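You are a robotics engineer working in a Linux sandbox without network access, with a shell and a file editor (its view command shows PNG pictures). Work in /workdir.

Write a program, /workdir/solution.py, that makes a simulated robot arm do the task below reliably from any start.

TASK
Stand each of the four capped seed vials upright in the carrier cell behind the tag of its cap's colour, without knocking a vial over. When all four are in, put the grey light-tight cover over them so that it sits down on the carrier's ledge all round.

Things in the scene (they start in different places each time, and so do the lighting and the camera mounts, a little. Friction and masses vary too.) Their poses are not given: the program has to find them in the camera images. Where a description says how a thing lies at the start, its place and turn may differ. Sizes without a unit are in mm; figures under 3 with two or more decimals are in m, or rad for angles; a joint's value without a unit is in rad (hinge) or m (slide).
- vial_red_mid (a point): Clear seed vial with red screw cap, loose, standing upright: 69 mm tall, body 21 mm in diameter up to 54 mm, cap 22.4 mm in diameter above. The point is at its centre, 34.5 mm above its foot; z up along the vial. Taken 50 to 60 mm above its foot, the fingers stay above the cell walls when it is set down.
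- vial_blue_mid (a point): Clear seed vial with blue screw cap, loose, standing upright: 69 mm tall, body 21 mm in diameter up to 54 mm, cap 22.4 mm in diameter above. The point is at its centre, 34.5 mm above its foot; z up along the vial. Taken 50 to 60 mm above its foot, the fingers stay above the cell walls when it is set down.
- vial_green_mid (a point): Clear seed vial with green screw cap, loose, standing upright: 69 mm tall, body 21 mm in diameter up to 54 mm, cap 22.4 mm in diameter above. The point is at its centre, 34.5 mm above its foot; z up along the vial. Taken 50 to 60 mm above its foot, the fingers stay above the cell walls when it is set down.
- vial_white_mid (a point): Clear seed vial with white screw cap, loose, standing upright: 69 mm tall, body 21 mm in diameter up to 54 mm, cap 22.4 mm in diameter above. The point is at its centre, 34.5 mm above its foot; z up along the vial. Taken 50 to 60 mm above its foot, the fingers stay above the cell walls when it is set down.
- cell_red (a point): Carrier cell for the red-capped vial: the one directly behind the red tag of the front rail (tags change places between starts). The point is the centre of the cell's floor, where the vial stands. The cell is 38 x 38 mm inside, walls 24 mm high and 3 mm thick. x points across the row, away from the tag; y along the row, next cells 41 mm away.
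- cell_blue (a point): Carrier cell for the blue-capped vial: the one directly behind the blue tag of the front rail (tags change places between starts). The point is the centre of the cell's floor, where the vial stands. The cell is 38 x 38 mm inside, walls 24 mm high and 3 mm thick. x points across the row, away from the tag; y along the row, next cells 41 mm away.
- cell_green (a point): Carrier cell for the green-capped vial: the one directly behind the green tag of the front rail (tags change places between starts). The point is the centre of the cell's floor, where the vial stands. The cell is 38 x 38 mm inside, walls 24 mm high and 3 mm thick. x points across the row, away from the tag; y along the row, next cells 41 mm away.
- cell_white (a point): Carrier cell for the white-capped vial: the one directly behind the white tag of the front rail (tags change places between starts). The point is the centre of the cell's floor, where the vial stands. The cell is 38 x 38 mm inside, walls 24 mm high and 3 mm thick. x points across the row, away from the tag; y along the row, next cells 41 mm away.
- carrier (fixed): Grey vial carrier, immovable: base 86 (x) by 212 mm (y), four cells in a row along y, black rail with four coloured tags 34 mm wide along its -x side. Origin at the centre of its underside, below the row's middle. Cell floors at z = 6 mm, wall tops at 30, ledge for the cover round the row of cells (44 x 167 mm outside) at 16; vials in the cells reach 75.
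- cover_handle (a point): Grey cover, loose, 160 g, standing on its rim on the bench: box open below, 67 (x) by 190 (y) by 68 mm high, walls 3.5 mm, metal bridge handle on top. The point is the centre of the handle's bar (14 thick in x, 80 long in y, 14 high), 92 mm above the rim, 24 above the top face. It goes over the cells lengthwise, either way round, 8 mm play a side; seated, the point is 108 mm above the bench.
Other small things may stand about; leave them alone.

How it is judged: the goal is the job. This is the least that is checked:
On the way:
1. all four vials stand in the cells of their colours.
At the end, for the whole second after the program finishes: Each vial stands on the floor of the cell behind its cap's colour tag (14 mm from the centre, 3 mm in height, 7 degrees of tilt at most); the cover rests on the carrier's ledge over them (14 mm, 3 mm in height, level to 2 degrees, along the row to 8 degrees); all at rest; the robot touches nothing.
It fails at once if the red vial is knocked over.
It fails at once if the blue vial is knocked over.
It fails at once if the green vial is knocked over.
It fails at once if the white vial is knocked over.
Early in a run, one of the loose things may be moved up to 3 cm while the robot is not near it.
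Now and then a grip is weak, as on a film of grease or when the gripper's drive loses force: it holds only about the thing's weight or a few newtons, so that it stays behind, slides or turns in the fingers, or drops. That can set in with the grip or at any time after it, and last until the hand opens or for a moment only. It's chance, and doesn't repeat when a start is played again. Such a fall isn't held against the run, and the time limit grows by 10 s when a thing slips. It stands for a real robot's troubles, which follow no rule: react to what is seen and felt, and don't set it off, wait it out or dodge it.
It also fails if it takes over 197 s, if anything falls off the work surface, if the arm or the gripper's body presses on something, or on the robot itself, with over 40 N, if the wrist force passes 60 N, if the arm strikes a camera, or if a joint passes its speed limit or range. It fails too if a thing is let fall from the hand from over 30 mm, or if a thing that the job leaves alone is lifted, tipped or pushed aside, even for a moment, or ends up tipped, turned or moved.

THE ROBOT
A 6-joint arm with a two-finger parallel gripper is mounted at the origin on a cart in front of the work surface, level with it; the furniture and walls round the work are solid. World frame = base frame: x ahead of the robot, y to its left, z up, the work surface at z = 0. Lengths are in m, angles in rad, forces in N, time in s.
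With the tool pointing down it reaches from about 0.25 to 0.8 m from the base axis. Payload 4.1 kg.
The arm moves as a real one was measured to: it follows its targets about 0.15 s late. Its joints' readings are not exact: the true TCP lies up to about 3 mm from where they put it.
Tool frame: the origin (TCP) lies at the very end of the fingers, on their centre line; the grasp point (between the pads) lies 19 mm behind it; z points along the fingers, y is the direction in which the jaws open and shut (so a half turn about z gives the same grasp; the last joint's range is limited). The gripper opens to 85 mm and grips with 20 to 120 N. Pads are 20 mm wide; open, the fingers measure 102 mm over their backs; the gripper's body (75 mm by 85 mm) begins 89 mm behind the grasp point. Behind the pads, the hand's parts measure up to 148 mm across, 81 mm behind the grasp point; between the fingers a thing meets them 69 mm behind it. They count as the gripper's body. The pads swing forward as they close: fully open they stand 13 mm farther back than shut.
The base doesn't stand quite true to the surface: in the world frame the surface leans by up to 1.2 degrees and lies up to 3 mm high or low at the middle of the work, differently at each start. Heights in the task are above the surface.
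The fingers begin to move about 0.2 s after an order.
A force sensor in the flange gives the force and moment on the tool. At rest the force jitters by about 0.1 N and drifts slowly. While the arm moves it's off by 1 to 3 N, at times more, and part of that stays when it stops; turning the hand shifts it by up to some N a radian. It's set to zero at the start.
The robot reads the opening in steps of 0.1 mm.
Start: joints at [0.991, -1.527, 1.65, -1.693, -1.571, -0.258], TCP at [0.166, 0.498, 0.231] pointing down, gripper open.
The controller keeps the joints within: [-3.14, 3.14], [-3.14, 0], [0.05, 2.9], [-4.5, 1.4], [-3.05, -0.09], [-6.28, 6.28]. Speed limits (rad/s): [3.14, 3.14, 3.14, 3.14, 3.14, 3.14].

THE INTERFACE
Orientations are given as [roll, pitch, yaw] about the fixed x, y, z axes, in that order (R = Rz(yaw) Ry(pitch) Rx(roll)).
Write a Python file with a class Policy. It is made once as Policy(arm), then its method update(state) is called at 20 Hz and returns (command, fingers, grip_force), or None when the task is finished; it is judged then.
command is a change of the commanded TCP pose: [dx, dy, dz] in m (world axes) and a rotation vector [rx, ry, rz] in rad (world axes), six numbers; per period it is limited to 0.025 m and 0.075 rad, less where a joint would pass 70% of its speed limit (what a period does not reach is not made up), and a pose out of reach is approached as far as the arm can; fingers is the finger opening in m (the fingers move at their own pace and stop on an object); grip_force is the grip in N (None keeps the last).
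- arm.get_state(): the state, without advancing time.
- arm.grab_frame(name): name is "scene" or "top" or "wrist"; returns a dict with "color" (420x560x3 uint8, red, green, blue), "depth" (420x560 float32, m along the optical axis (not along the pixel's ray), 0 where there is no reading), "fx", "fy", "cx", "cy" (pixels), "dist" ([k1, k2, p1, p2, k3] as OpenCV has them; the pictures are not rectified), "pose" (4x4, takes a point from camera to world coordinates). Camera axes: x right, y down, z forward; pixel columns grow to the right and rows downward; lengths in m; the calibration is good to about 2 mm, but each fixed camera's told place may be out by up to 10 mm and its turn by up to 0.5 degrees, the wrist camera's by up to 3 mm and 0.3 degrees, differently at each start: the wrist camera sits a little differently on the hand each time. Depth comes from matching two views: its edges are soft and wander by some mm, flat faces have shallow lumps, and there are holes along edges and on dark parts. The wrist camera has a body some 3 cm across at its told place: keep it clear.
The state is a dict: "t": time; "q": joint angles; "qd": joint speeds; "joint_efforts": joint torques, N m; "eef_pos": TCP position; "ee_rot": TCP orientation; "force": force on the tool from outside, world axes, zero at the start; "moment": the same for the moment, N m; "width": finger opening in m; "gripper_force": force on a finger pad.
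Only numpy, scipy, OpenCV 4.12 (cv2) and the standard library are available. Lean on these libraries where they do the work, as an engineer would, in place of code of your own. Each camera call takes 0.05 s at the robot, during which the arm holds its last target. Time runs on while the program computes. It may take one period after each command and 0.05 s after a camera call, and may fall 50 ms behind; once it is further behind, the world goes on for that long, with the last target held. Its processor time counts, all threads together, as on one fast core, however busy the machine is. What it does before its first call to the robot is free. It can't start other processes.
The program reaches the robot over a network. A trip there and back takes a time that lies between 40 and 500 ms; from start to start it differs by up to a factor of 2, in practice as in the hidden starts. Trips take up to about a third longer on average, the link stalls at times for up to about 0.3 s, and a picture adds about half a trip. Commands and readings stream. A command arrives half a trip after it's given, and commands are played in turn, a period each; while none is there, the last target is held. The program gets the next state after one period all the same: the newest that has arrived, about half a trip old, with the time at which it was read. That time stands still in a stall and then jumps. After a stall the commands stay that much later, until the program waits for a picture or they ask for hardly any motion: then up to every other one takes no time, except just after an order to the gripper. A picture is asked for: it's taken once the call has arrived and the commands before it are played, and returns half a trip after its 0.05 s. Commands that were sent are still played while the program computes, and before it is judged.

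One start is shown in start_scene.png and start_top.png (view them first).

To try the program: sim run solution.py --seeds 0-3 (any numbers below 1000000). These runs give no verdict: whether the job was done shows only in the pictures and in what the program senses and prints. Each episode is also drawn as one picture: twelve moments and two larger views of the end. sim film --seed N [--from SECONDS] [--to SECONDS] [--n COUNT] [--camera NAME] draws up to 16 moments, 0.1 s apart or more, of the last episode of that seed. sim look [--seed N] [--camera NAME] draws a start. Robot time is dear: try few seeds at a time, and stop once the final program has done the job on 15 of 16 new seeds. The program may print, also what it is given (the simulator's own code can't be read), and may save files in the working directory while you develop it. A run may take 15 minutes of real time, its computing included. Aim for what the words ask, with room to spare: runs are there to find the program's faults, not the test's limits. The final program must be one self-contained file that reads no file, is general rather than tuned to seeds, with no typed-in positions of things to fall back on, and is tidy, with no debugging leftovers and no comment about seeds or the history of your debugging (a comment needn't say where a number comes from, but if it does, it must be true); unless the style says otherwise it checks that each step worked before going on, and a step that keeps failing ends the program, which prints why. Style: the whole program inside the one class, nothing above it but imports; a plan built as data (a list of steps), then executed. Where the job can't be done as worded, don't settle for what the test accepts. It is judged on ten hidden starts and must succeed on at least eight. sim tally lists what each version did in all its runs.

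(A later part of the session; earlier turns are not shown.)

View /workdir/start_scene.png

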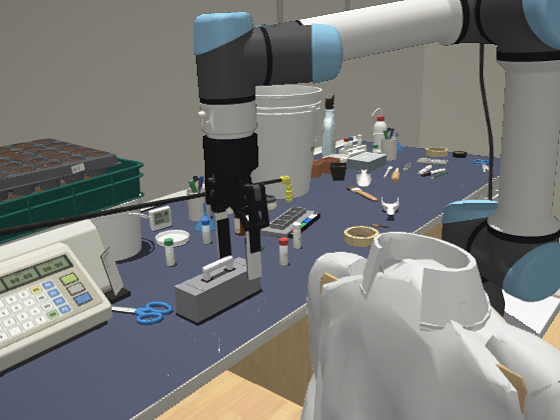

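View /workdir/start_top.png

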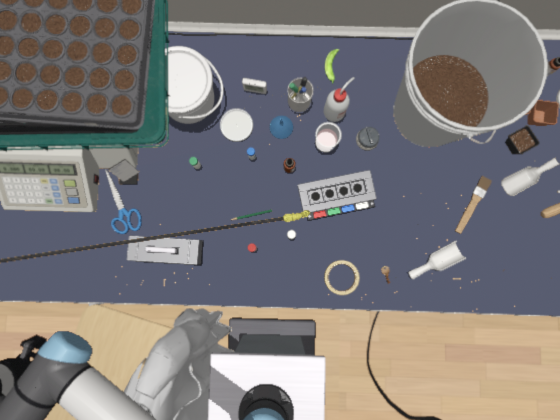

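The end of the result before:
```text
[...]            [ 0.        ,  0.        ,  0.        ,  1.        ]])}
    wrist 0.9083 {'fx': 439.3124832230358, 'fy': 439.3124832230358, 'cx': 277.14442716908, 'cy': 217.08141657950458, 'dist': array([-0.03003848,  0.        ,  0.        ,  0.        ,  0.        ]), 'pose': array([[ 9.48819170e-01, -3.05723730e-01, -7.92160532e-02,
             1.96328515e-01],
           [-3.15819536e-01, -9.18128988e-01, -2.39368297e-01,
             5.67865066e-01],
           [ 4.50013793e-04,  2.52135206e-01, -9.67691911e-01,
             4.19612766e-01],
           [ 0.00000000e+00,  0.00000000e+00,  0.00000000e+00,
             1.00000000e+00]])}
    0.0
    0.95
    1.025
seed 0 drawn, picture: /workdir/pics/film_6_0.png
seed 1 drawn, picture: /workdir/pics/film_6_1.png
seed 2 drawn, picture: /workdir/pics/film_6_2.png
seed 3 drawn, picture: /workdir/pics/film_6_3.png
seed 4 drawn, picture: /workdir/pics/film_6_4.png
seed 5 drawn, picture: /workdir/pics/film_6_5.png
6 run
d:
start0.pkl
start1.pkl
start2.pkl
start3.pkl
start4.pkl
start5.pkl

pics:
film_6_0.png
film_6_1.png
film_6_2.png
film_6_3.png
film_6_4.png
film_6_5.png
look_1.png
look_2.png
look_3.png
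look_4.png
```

```bash
cd /workdir; cat > u.py <<'E'
import numpy as np, cv2, pickle
def cloud(f):
    h,w=f['depth'].shape
    K=np.array([[f['fx'],0,f['cx']],[0,f['fy'],f['cy']],[0,0,1]])
    uv=np.stack(np.meshgrid(np.arange(w),np.arange(h)),-1).reshape(-1,1,2).astype(np.float32)
    n=cv2.undistortPoints(uv,K,np.array(f['dist'])).reshape(h,w,2)
    d=f['depth']
    P=np.dstack([n*d[...,None],d])@f['pose'][:3,:3].T+f['pose'][:3,3]
    P[d==0]=np.nan
    return P
def zim(z,lo,hi):
    im=cv2.applyColorMap(np.clip((np.nan_to_num(z)-lo)/(hi-lo)*255,0,255).astype(np.uint8),cv2.COLORMAP_TURBO); im[np.isnan(z)]=0; return im
E
python3 -c "
from u import *
rows=[]
for i in range(6):
    o=pickle.load(open(f'd/start{i}.pkl','rb')); f=o['top']; P=cloud(f)
    a=np.hstack([f['color'][60:320,90:420,::-1],zim(P[60:320,90:420,2],-.02,.13)])
    rows.append(cv2.resize(a,None,fx=2.4,fy=2.4,interpolation=cv2.INTER_CUBIC))
cv2.imwrite('a.png',np.vstack(rows[:3]));cv2.imwrite('b.png',np.vstack(rows[3:]))
o=pickle.load(open(f'd/start0.pkl','rb'))
cv2.imwrite('c.png',np.vstack([np.hstack([o[c]['color'][...,::-1],zim(cloud(o[c])[...,2],-.05,.6)]) for c in ('scene','top','wrist')]))
"
```

View /workdir/a.png

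View /workdir/b.png

View /workdir/c.png

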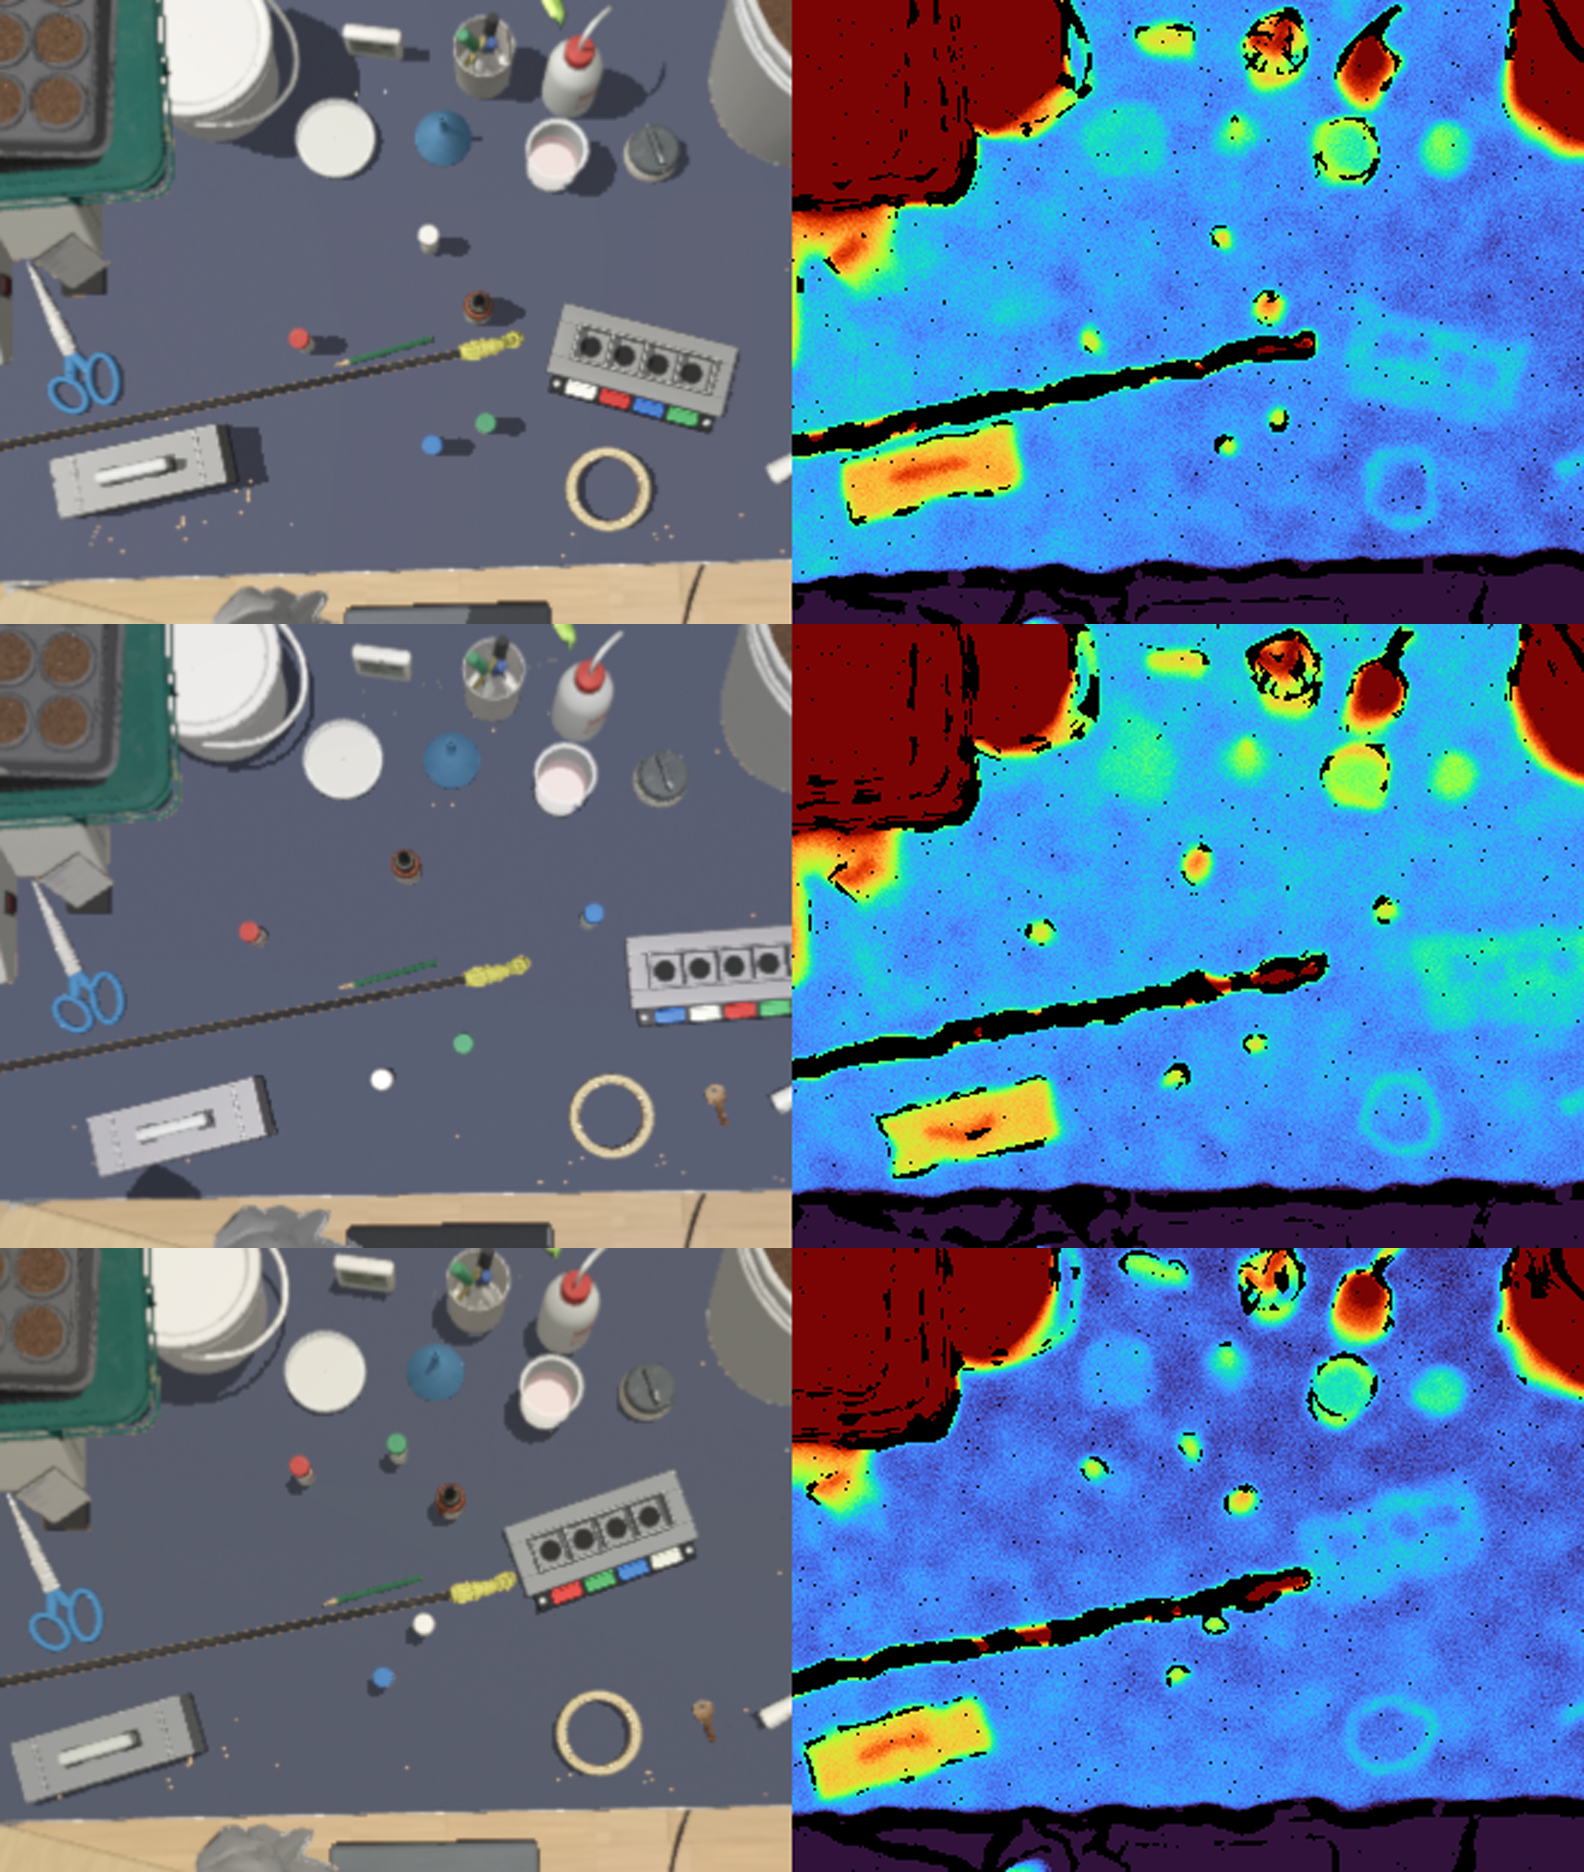

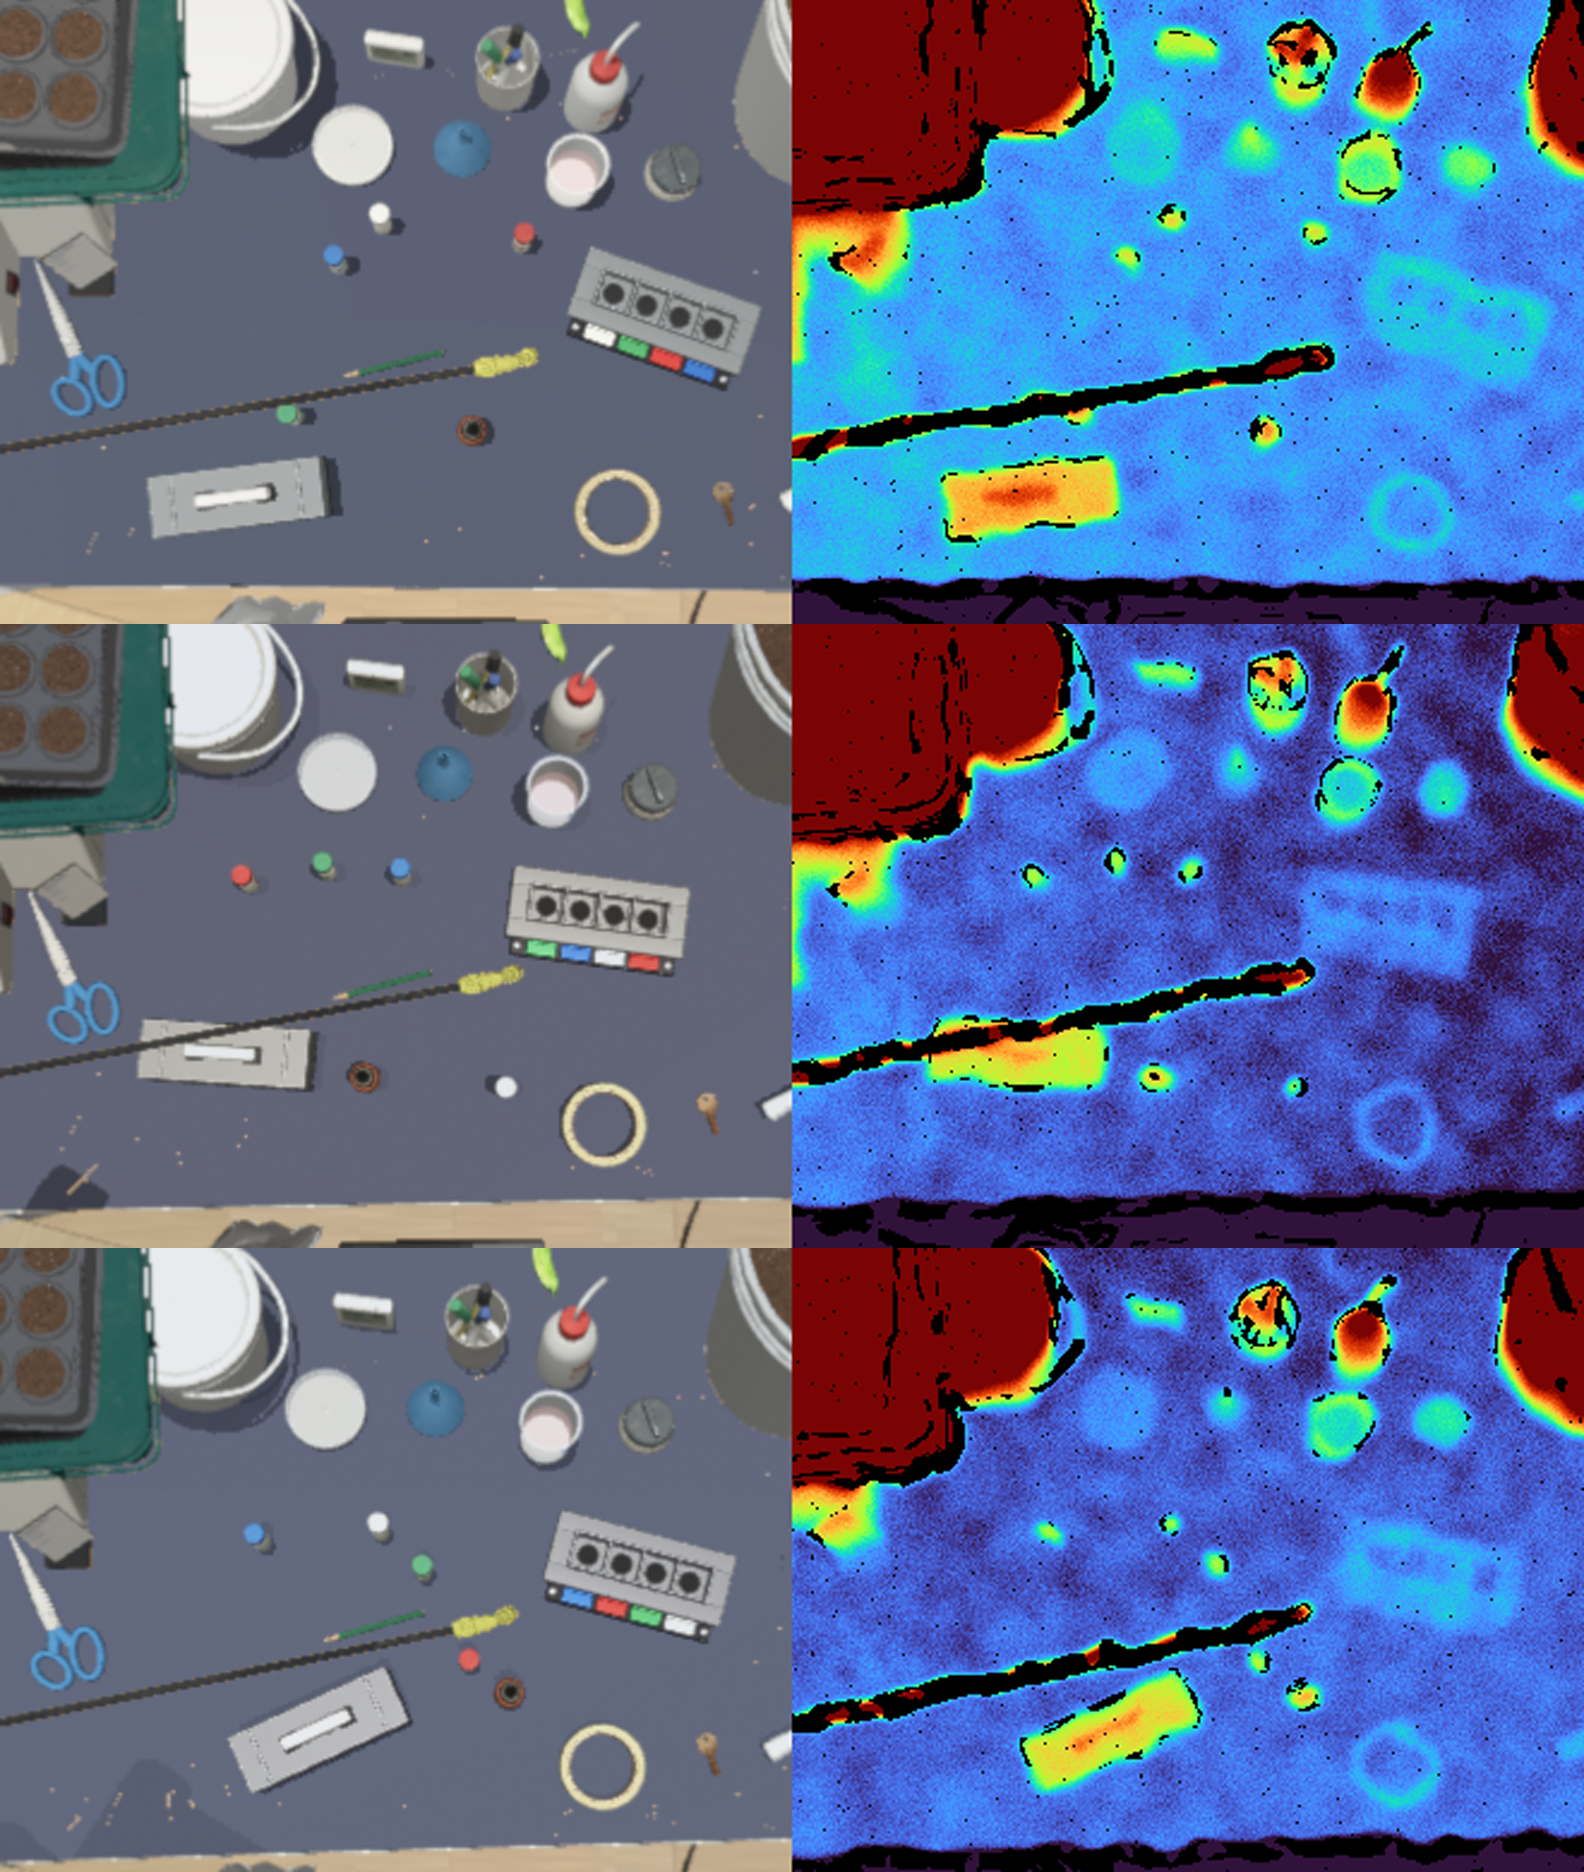

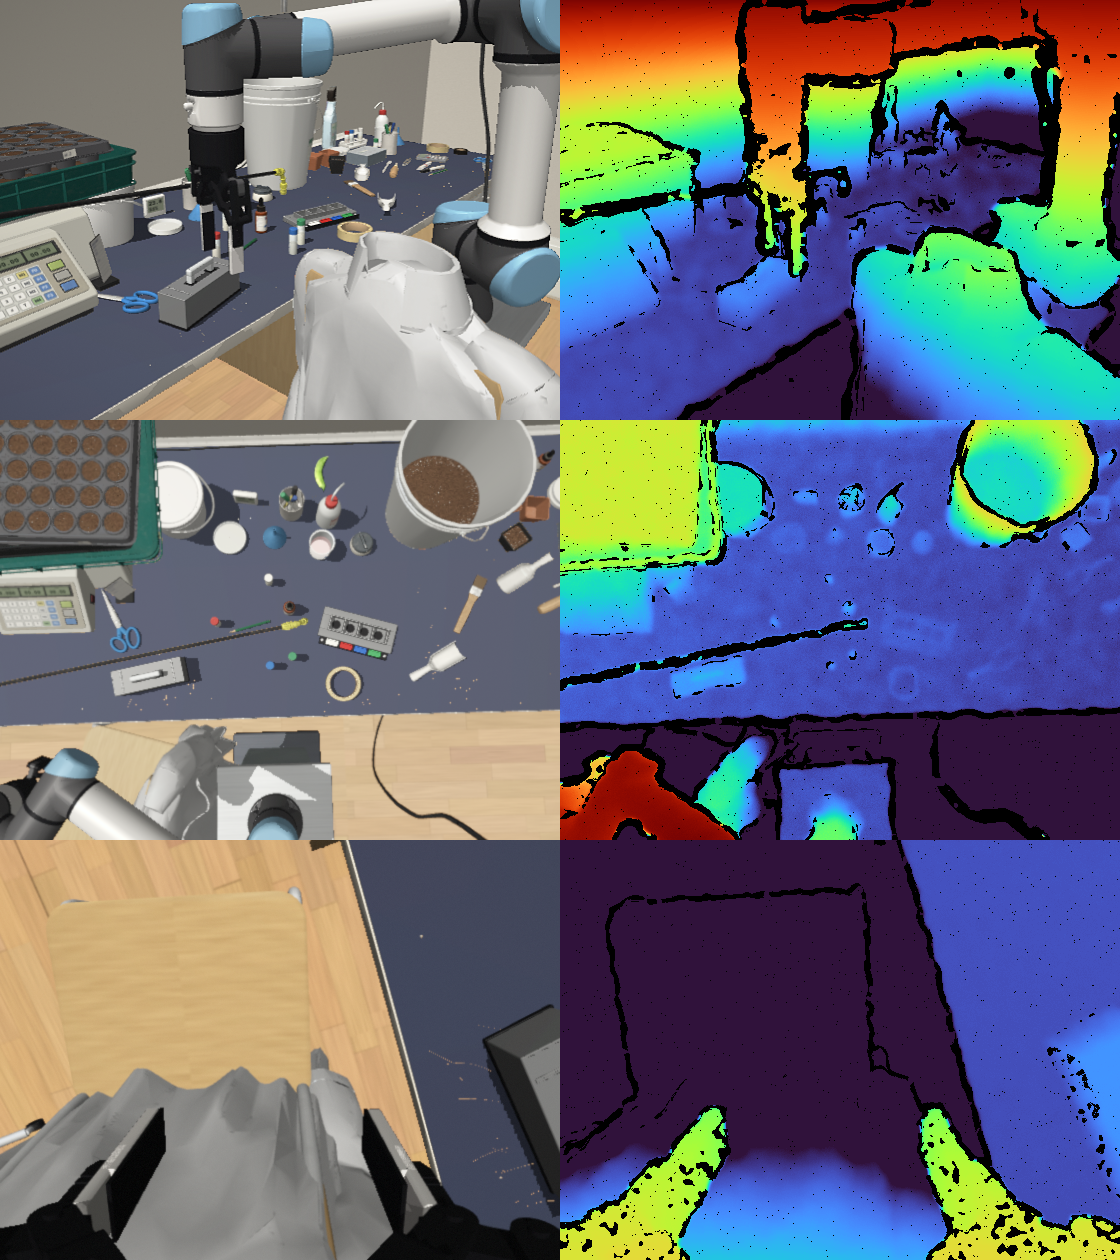

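```bash
cd /workdir; python3 -c "
from u import *
np.set_printoptions(precision=3,suppress=True)
for i in range(6):
    o=pickle.load(open(f'd/start{i}.pkl','rb')); f=o['top']; P=cloud(f).reshape(-1,3)
    m=(P[:,0]>.38)&(P[:,0]<.56)&(P[:,2]>.125)&(P[:,1]>-.2)&(P[:,1]<.7)
    Q=P[m]
    print(i,[ (np.percentile(Q[(Q[:,1]>y)&(Q[:,1]<y+.1)],80,axis=0) if ((Q[:,1]>y)&(Q[:,1]<y+.1)).any() else None) for y in np.arange(-.1,.6,.1)])
# ortho map
o=pickle.load(open(f'd/start0.pkl','rb'))
H=np.full((700,900),np.nan); C=np.zeros((700,900,3),np.uint8)
for c in ('top','scene'):
    P=cloud(o[c]).reshape(-1,3); col=o[c]['color'].reshape(-1,3)[:,::-1]; ok=~np.isnan(P[:,0]); P=P[ok];col=col[ok]
    for k in np.argsort(P[:,2]):
        r=int((1.1-P[k,0])/.002);cc=int((.9-P[k,1])/.002)
        if 0<=r<700 and 0<=cc<900 and not H[r,cc]>P[k,2]: H[r:r+2,cc:cc+2]=P[k,2];C[r:r+2,cc:cc+2]=col[k]
Z=zim(H,-.05,.5)
for im in (C,Z):
  for x in np.arange(-.2,1.1,.1): r=int((1.1-x)/.002); im[r,::4]=255; cv2.putText(im,'%.1f'%x,(0,r),0,.4,(255,255,255))
  for y in np.arange(-.8,.9,.1): r=int((.9-y)/.002); im[::4,r]=255; cv2.putText(im,'%.1f'%y,(r,690),0,.4,(255,255,255))
cv2.imwrite('a.png',np.vstack([C,Z]))
cv2.imwrite('b.png',cv2.resize(o['scene']['color'][120:330,0:380,::-1],None,fx=4,fy=4,interpolation=cv2.INTER_CUBIC))
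"
```

View /workdir/a.png

View /workdir/b.png

View /workdir/pics/film_6_0.png

```text
0 [array([ 0.538, -0.047,  0.186]), array([0.516, 0.026, 0.135]), None, None, array([0.463, 0.343, 0.165]), array([0.451, 0.484, 0.199]), array([0.44 , 0.523, 0.152])]
1 [array([ 0.523, -0.044,  0.184]), array([0.514, 0.009, 0.141]), None, array([0.467, 0.256, 0.168]), None, array([0.422, 0.484, 0.194]), array([0.412, 0.595, 0.189])]
2 [array([ 0.529, -0.036,  0.178]), array([0.503, 0.051, 0.143]), array([0.481, 0.194, 0.164]), array([0.479, 0.254, 0.161]), array([0.455, 0.379, 0.128]), None, array([0.418, 0.534, 0.204])]
3 [array([ 0.536, -0.044,  0.183]), array([0.516, 0.023, 0.139]), None, array([0.496, 0.205, 0.141]), array([0.472, 0.398, 0.198]), array([0.452, 0.447, 0.2  ]), array([0.432, 0.59 , 0.22 ])]
4 [array([ 0.53 , -0.053,  0.172]), None, array([0.483, 0.187, 0.162]), array([0.478, 0.239, 0.177]), array([0.46 , 0.376, 0.176]), array([0.437, 0.467, 0.185]), array([0.424, 0.539, 0.196])]
5 [array([ 0.523, -0.04 ,  0.175]), array([0.506, 0.053, 0.128]), array([0.494, 0.134, 0.145]), None, array([0.458, 0.383, 0.175]), array([0.424, 0.496, 0.166]), array([0.408, 0.59 , 0.21 ])]
```

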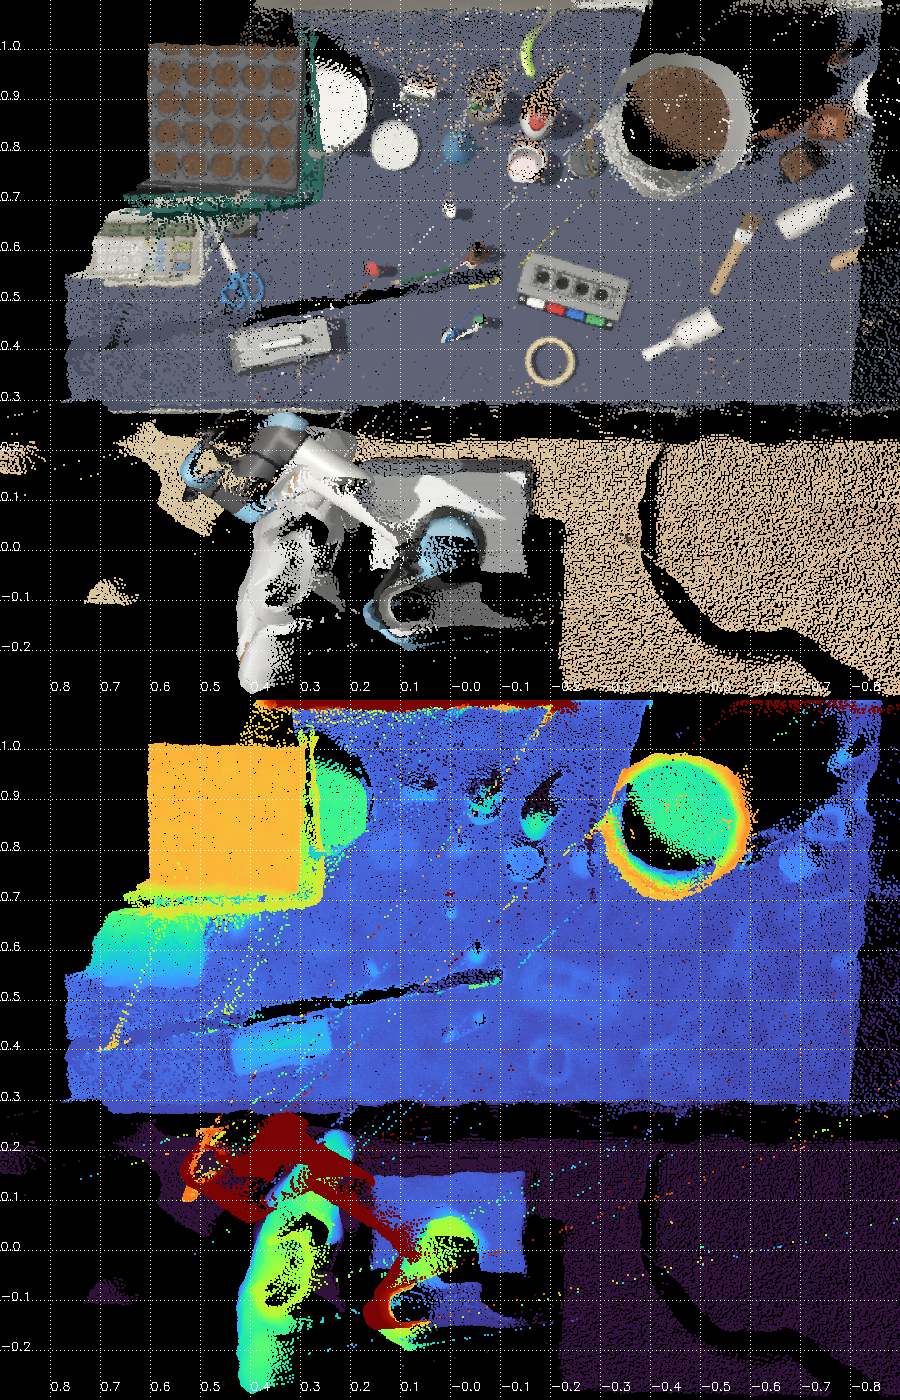

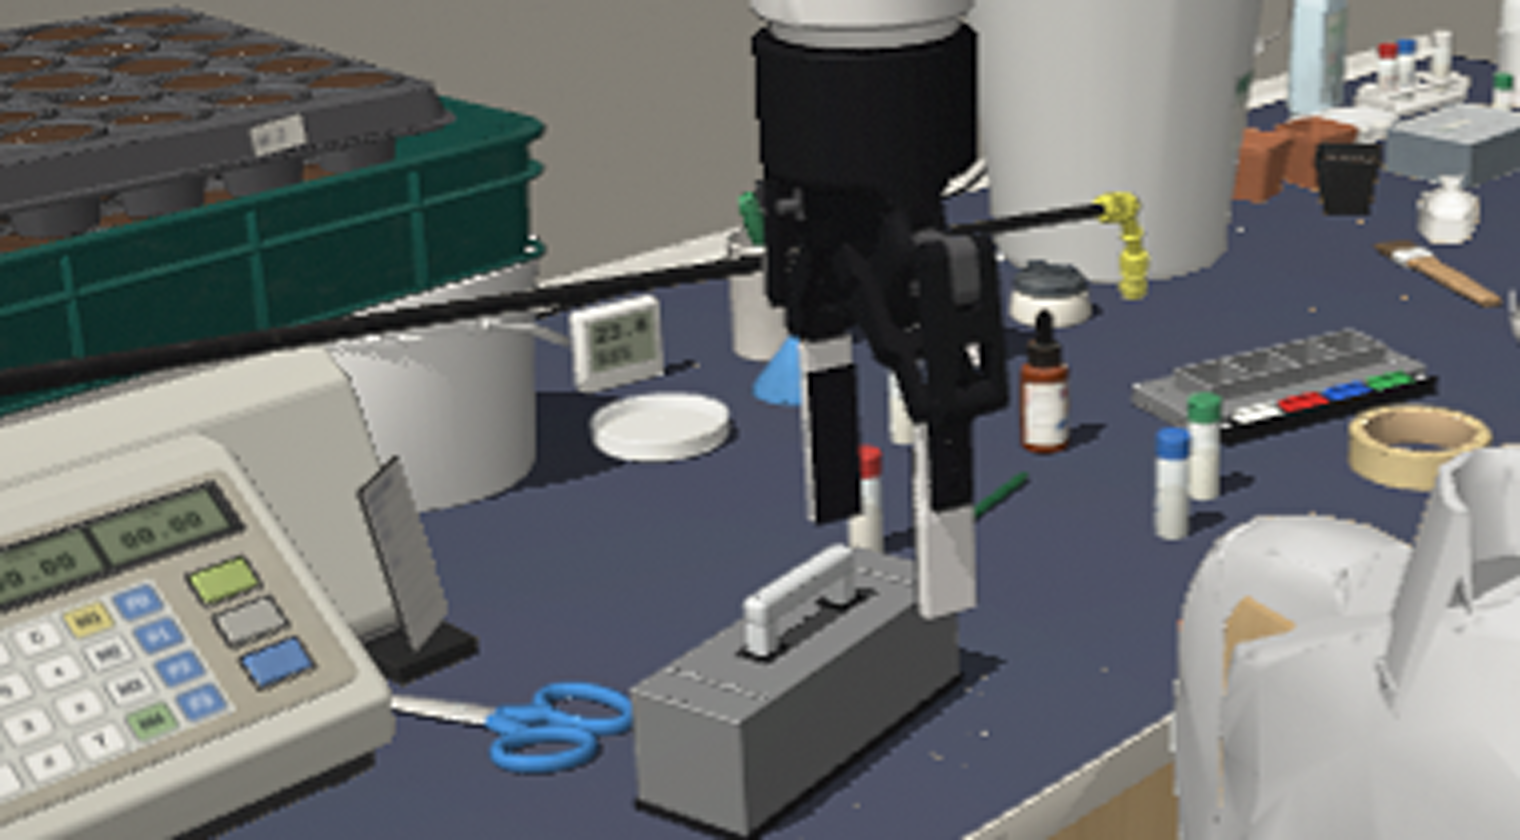

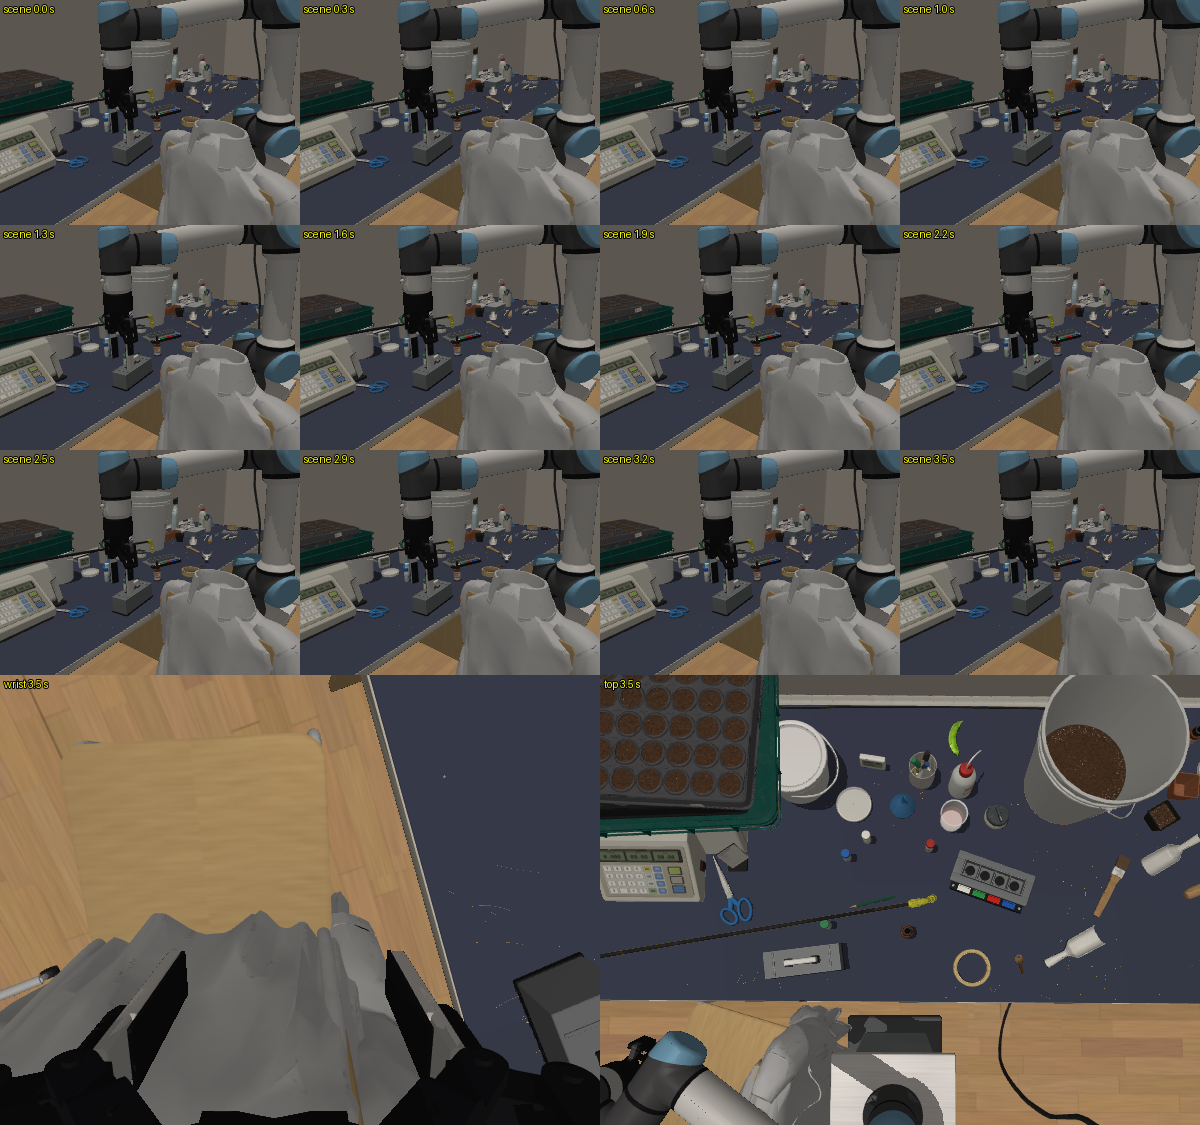

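```bash
cd /workdir; python3 -c "
from u import *
np.set_printoptions(precision=3,suppress=True)
def ray(f,u,v):
    K=np.array([[f['fx'],0,f['cx']],[0,f['fy'],f['cy']],[0,0,1]])
    n=cv2.undistortPoints(np.array([[[u,v]]],np.float32),K,np.array(f['dist'])).ravel()
    return f['pose'][:3,3],f['pose'][:3,:3]@np.r_[n,1]
o=pickle.load(open('d/start0.pkl','rb'))
c,a=ray(o['scene'],1/4,120+383/4);_,b=ray(o['scene'],1090/4,120+210/4);n=np.cross(a,b)
for u,v in [(0,445),(230,400),(460,354)]:
    p,d=ray(o['top'],90+u/2.4,60+v/2.4); print(p+d*((c-p)@n)/(d@n))
f=o['wrist'];st=o['st']
from scipy.spatial.transform import Rotation as R
T=np.eye(4);T[:3,:3]=R.from_euler('xyz',st['ee_rot']).as_matrix();T[:3,3]=st['eef_pos']
np.set_printoptions(precision=4);print(np.linalg.inv(T)@f['pose'])
"
cat > probe.py <<'E'
import numpy as np, pickle
from scipy.spatial.transform import Rotation as R
class Policy:
    def __init__(s, arm):
        s.arm=arm; st=arm.get_state(); s.p=st['eef_pos'].copy(); s.R=R.from_euler('xyz',st['ee_rot']); s.w=.085; s.g=s.run(); s.fr=[]
    def update(s, st):
        s.st=st
        c=next(s.g,None)
        return None if c is None else (c,s.w,40)
    def mv(s,p,yaw,v=.25,log=False):
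        Rg=R.from_euler('xyz',[np.pi,0,yaw]); d=np.array(p)-s.p; r=(Rg*s.R.inv()).as_rotvec()
        n=int(max(np.linalg.norm(d)/v,np.linalg.norm(r)/.9)*20*1.5)+1
        u=np.linspace(0,1,n+1); u=np.diff(u*u*(3-2*u)); f0=s.st['force']
        for k in u:
            s.p=s.p+d*k
            if log:
                print(round(s.st['t'],2),s.st['eef_pos'].round(4),s.st['force'].round(1))
                if np.linalg.norm(s.st['force']-f0)>8: print('HIT'); return
            yield np.r_[d*k,r*k]
        s.R=Rg
        for i in range(12): yield np.zeros(6)
    def snap(s,c='wrist'):
        f=s.arm.grab_frame(c); f['st']=s.st; s.fr.append(f); print(s.st['t'],s.st['q'].round(2),s.st['eef_pos'].round(4),s.st['force'].round(1))
    def run(s):
        yield from s.mv([.25,.5,.38],1.249)
        yield from s.mv([.40,.25,.36],0); s.snap()
        yield from s.mv([.48,.05,.33],0); s.snap()
        yield from s.mv([.50,-.2,.25],0); s.snap()
        yield from s.mv([.52,-.22,.12],0); s.snap()
        yield from s.mv([.52,-.22,.12],np.pi/2); s.snap()
        yield from s.mv([.52,-.22,.3],0)
        yield from s.mv([.39,.1,.3],0)
        s.w=0
        yield from s.mv([.39,.1,.17],0); s.snap(); s.snap('scene')
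        yield from s.mv([.55,.1,.17],0,v=.04,log=True); s.snap(); s.snap('scene')
        pickle.dump(s.fr,open('/workdir/d/probe.pkl','wb'))
E
sim run probe.py --seeds 0
```

```text
[0.44  0.418 0.257]
[0.48  0.201 0.216]
[ 0.524 -0.033  0.172]
[[ 0.0005 -0.9677 -0.252   0.0758]
 [ 1.      0.0003  0.0006  0.0067]
 [-0.0005 -0.252   0.9677 -0.1885]
 [ 0.      0.      0.      1.    ]]
seed 0: ran (33.96 s)
  peaks (forces smoothed over 0.04 s; joint_speed as a share of its limit): {'wrist_N': 1.07, 'joint_speed': 0.28}
  printed:
    4.1667 [ 0.27 -1.64  1.43 -1.36 -1.57  0.27] [0.3997 0.2505 0.36  ] [ 5.1 -5.5 -0.2]
    6.7583 [-0.18 -1.63  1.5  -1.44 -1.57 -0.18] [0.4797 0.0508 0.3301] [ 5.1 -5.3  0.1]
    9.5667 [-0.63 -1.5   1.57 -1.64 -1.57 -0.63] [ 0.4999 -0.1993  0.2502] [ 5.5 -5.5  0.1]
    11.6083 [-0.64 -1.37  1.76 -1.96 -1.57 -0.64] [ 0.5197 -0.2198  0.1209] [ 5.1 -5.6  0.2]
    15.475 [-0.64 -1.37  1.76 -1.97 -1.57 -2.21] [ 0.52 -0.22  0.12] [-2.4  0.1  0. ]
    23.475 [-0.09 -1.81  2.05 -1.81 -1.57 -0.09] [0.3899 0.1    0.1724] [ 5.4 -5.8 -0.2]
    23.475 [-0.09 -1.81  2.05 -1.81 -1.57 -0.09] [0.3899 0.1    0.1724] [ 5.4 -5.8 -0.2]
    23.48 [0.3899 0.1    0.1724] [ 5.4 -5.8 -0.2]
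    24.72 [0.39 0.1  0.17] [ 5.3 -5.9  0.1]
    24.77 [0.39 0.1  0.17] [ 5.3 -6.   0.2]
    24.85 [0.39 0.1  0.17] [ 5.2 -6.   0.3]
    24.89 [0.39 0.1  0.17] [ 5.5 -5.8  0.2]
    24.93 [0.39 0.1  0.17] [ 5.3 -5.8  0.3]
    24.98 [0.39 0.1  0.17] [ 5.6 -6.   0.3]
    25.03 [0.39 0.1  0.17] [ 5.4 -5.6  0.4]
    25.08 [0.39 0.1  0.17] [ 5.2 -5.7  0.1]
    25.13 [0.39 0.1  0.17] [ 5.4 -5.8  0.2]
    25.2 [0.39 0.1  0.17] [ 5.3 -5.9  0.3]
    25.25 [0.3901 0.1    0.17  ] [ 5.4 -6.2  0.2]
    25.29 [0.3902 0.1    0.17  ] [ 5.4 -5.9  0.6]
    25.34 [0.3903 0.1    0.17  ] [ 5.1 -5.7  0.3]
    25.4 [0.3905 0.1    0.17  ] [ 5.3 -6.   0.2]
    25.43 [0.3906 0.1    0.17  ] [ 5.3 -5.7  0.4]
    25.48 [0.3909 0.1    0.17  ] [ 5.2 -5.6  0.4]
    25.54 [0.3913 0.1    0.17  ] [ 5.2 -5.7  0.4]
    25.59 [0.3917 0.1    0.17  ] [ 5.4 -5.8  0.4]
    25.65 [0.3923 0.1    0.17  ] [ 5.2 -5.7  0.2]
    25.7 [0.3928 0.1    0.17  ] [ 4.8 -5.9  0.6]
    25.75 [0.3934 0.1    0.17  ] [ 4.8 -5.7  0.7]
    25.8 [0.3941 0.1    0.17  ] [ 4.6 -5.7  0.2]
    25.85 [0.3948 0.1    0.17  ] [ 4.9 -5.8  0.2]
    25.89 [0.3954 0.1    0.17  ] [ 4.9 -5.3  0.1]
    25.93 [0.3959 0.1    0.17  ] [ 5.  -5.7  0.3]
    25.98 [0.3968 0.1    0.17  ] [ 4.6 -5.6  0.5]
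    26.04 [0.398 0.1   0.17 ] [ 4.9 -5.8  0.5]
    26.09 [0.3989 0.1    0.17  ] [ 4.9 -5.9  0.2]
    26.13 [0.3997 0.1    0.17  ] [ 5.  -5.8 -0.4]
    26.17 [0.4004 0.1    0.17  ] [ 4.9 -5.7 -0.2]
    26.22 [0.4015 0.1    0.17  ] [ 4.5 -5.5 -0.6]
    26.27 [0.4026 0.1    0.17  ] [ 4.8 -5.7 -0.3]
    26.32 [0.404 0.1   0.17 ] [ 4.6 -5.8 -0.2]
    26.38 [0.4052 0.1    0.17  ] [ 5.1 -6.1  0.1]
    26.45 [0.4071 0.1    0.17  ] [ 4.9 -5.9 -0.1]
    26.49 [0.4081 0.1    0.17  ] [ 5.  -5.5  0.3]
    26.54 [0.4095 0.1    0.17  ] [ 5.1 -5.3 -0.1]
    26.58 [0.4106 0.1    0.17  ] [ 4.7 -5.8 -0.1]
    26.65 [0.4123 0.1    0.17  ] [ 4.9 -5.5 -0.2]
    26.7 [0.4137 0.1    0.17  ] [ 4.7 -5.3 -0.3]
    26.75 [0.4151 0.1    0.17  ] [ 5.  -6.  -0.2]
    26.77 [0.4158 0.1    0.17  ] [ 4.8 -5.8 -0.3]
    26.81 [0.4168 0.1    0.17  ] [ 4.7 -5.9 -0.2]
    26.86 [0.4183 0.1    0.17  ] [ 4.3 -5.7 -0.1]
    26.91 [0.4199 0.1    0.17  ] [ 4.8 -5.1 -0.4]
    26.92 [0.4201 0.1    0.17  ] [ 4.9 -5.4 -0.3]
    26.92 [0.4201 0.1    0.17  ] [ 4.9 -5.4 -0.3]
    26.92 [0.4201 0.1    0.17  ] [ 4.9 -5.4 -0.3]
    27.15 [0.4279 0.1    0.17  ] [ 5.2 -5.9  0. ]
    27.2 [0.4297 0.1    0.17  ] [ 4.5 -5.7  0.2]
    27.24 [0.431 0.1   0.17 ] [ 5.3 -5.2 -0. ]
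    27.28 [0.4319 0.1    0.17  ] [ 5.5 -5.5 -0.4]
    27.33 [0.4325 0.1    0.17  ] [ 5.3 -5.4 -0.6]
    27.4 [0.4332 0.1    0.17  ] [ 5.  -5.6 -0. ]
    27.44 [0.434 0.1   0.17 ] [ 4.7 -5.5  0.1]
    27.48 [0.4351 0.1    0.17  ] [ 4.6 -5.4  0.4]
    27.53 [0.4366 0.1    0.17  ] [ 5.1 -5.4  0.3]
    27.57 [0.438 0.1   0.17 ] [ 4.7 -5.2  0.2]
    27.65 [0.4406 0.1    0.17  ] [ 4.7 -5.7 -0.1]
    27.7 [0.4425 0.1    0.17  ] [ 4.9 -5.7 -0.2]
    27.73 [0.4434 0.1    0.17  ] [ 4.6 -5.6 -0.3]
    27.8 [0.4463 0.1    0.17  ] [ 4.9 -5.4  0.1]
    27.85 [0.4482 0.1    0.17  ] [ 4.3 -5.5  0.1]
    27.9 [0.4501 0.1    0.17  ] [ 5.1 -5.8 -0.1]
    27.95 [0.452 0.1   0.17 ] [ 4.8 -6.1  0.3]
    27.98 [0.4533 0.1    0.17  ] [ 4.6 -5.9 -0.1]
    28.0 [0.454 0.1   0.17 ] [ 4.9 -5.5  0.1]
    28.05 [0.456 0.1   0.17 ] [ 5.  -5.5  0.4]
    28.12 [0.4589 0.1    0.17  ] [ 5.1 -5.   0.1]
    28.17 [0.4606 0.1    0.17  ] [ 5.3 -5.  -0.2]
    28.24 [0.4636 0.1    0.17  ] [ 4.6 -5.7 -0.6]
    28.29 [0.4656 0.1    0.17  ] [ 4.8 -5.2  0.2]
    28.33 [0.4672 0.1    0.17  ] [ 5.1 -5.3  0.2]
    28.38 [0.4689 0.1    0.17  ] [ 5.5 -5.5  0.3]
    28.42 [0.4706 0.1    0.17  ] [ 4.3 -5.5  0.5]
    28.42 [0.4706 0.1    0.17  ] [ 4.3 -5.5  0.5]
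    28.42 [0.4706 0.1    0.17  ] [ 4.3 -5.5  0.5]
    28.42 [0.4706 0.1    0.17  ] [ 4.3 -5.5  0.5]
    28.42 [0.4706 0.1    0.17  ] [ 4.3 -5.5  0.5]
    28.7 [0.4818 0.1    0.17  ] [ 5.1 -5.5  0.3]
    28.75 [0.4838 0.1    0.17  ] [ 4.4 -5.6  0.2]
    28.78 [0.4851 0.1    0.17  ] [ 4.6 -5.6  0.3]
    28.83 [0.4871 0.1    0.17  ] [ 4.8 -5.8 -0.5]
    28.88 [0.4889 0.1    0.17  ] [ 4.7 -6.1  0.1]
    28.95 [0.4908 0.1    0.17  ] [ 5.  -5.4  0.1]
    28.99 [0.492 0.1   0.17 ] [ 5.2 -5.8  0.1]
    29.04 [0.4936 0.1    0.17  ] [ 4.9 -5.5 -0.2]
    29.08 [0.4951 0.1    0.17  ] [ 4.9 -5.6  0.2]
    29.15 [0.4975 0.1    0.17  ] [ 5.3 -6.1 -0.1]
    29.2 [0.4993 0.1    0.17  ] [ 5.  -6.1  0.1]
    29.25 [0.5011 0.1    0.17  ] [ 4.6 -5.6 -0.1]
    29.28 [0.5024 0.1    0.17  ] [ 4.6 -5.9 -0.4]
    29.33 [0.5042 0.1    0.17  ] [ 5.1 -5.6  0.6]
    29.37 [0.5054 0.1    0.17  ] [ 5.  -5.8  0.3]
    29.43 [0.5078 0.1    0.17  ] [ 4.9 -5.7  0.4]
    29.5 [0.5102 0.1    0.17  ] [ 4.7 -4.9  0.2]
    29.55 [0.5119 0.1    0.17  ] [ 4.7 -5.  -0.4]
    29.6 [0.5136 0.1    0.17  ] [ 4.6 -5.4 -0.6]
    29.65 [0.5153 0.1    0.17  ] [ 5.2 -5.4 -0.8]
    29.68 [0.5164 0.1    0.17  ] [ 5.  -5.4 -0.5]
    29.7 [0.517 0.1   0.17 ] [ 5.5 -5.6 -0.8]
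    29.75 [0.5186 0.1    0.17  ] [ 5.1 -4.9  0.1]
    29.82 [0.5208 0.1    0.17  ] [ 4.8 -4.7  0. ]
    29.89 [0.5231 0.1    0.17  ] [ 5.  -5.2 -0.3]
    29.94 [0.5246 0.1    0.17  ] [ 5.1 -5.3 -0.3]
    30.0 [0.5264 0.1    0.17  ] [ 5.  -5.5 -0.5]
    30.04 [0.5276 0.1    0.17  ] [ 5. -6.  0.]
    30.07 [0.5285 0.1    0.17  ] [ 5.2 -5.8  0.1]
    30.15 [0.5306 0.1    0.17  ] [ 4.7 -5.7  0.3]
    30.15 [0.5306 0.1    0.17  ] [ 4.7 -5.7  0.3]
    30.15 [0.5306 0.1    0.17  ] [ 4.7 -5.7  0.3]
    30.15 [0.5306 0.1    0.17  ] [ 4.7 -5.7  0.3]
    30.33 [0.5353 0.1    0.17  ] [ 4.9 -5.7  0.1]
    30.38 [0.5365 0.1    0.17  ] [ 5.3 -5.3 -0.7]
    30.44 [0.5378 0.1    0.17  ] [ 5.4 -5.9  0. ]
    30.47 [0.5384 0.1    0.17  ] [ 5.4 -5.6 -0.2]
    30.52 [0.5395 0.1    0.17  ] [ 5.2 -5.8  0.1]
    30.6 [0.5412 0.1    0.17  ] [ 5.2 -5.8  0.2]
    30.64 [0.5419 0.1    0.17  ] [ 4.8 -5.5 -0.1]
    31.275 [-0.06 -1.42  1.69 -1.84 -1.57 -0.06] [0.5495 0.1    0.17  ] [ 5.3 -5.4 -0.4]
    31.275 [-0.06 -1.42  1.69 -1.84 -1.57 -0.06] [0.5495 0.1    0.17  ] [ 5.3 -5.4 -0.4]
seed 0 drawn, picture: /workdir/pics/film_7_0.png
1 run
```

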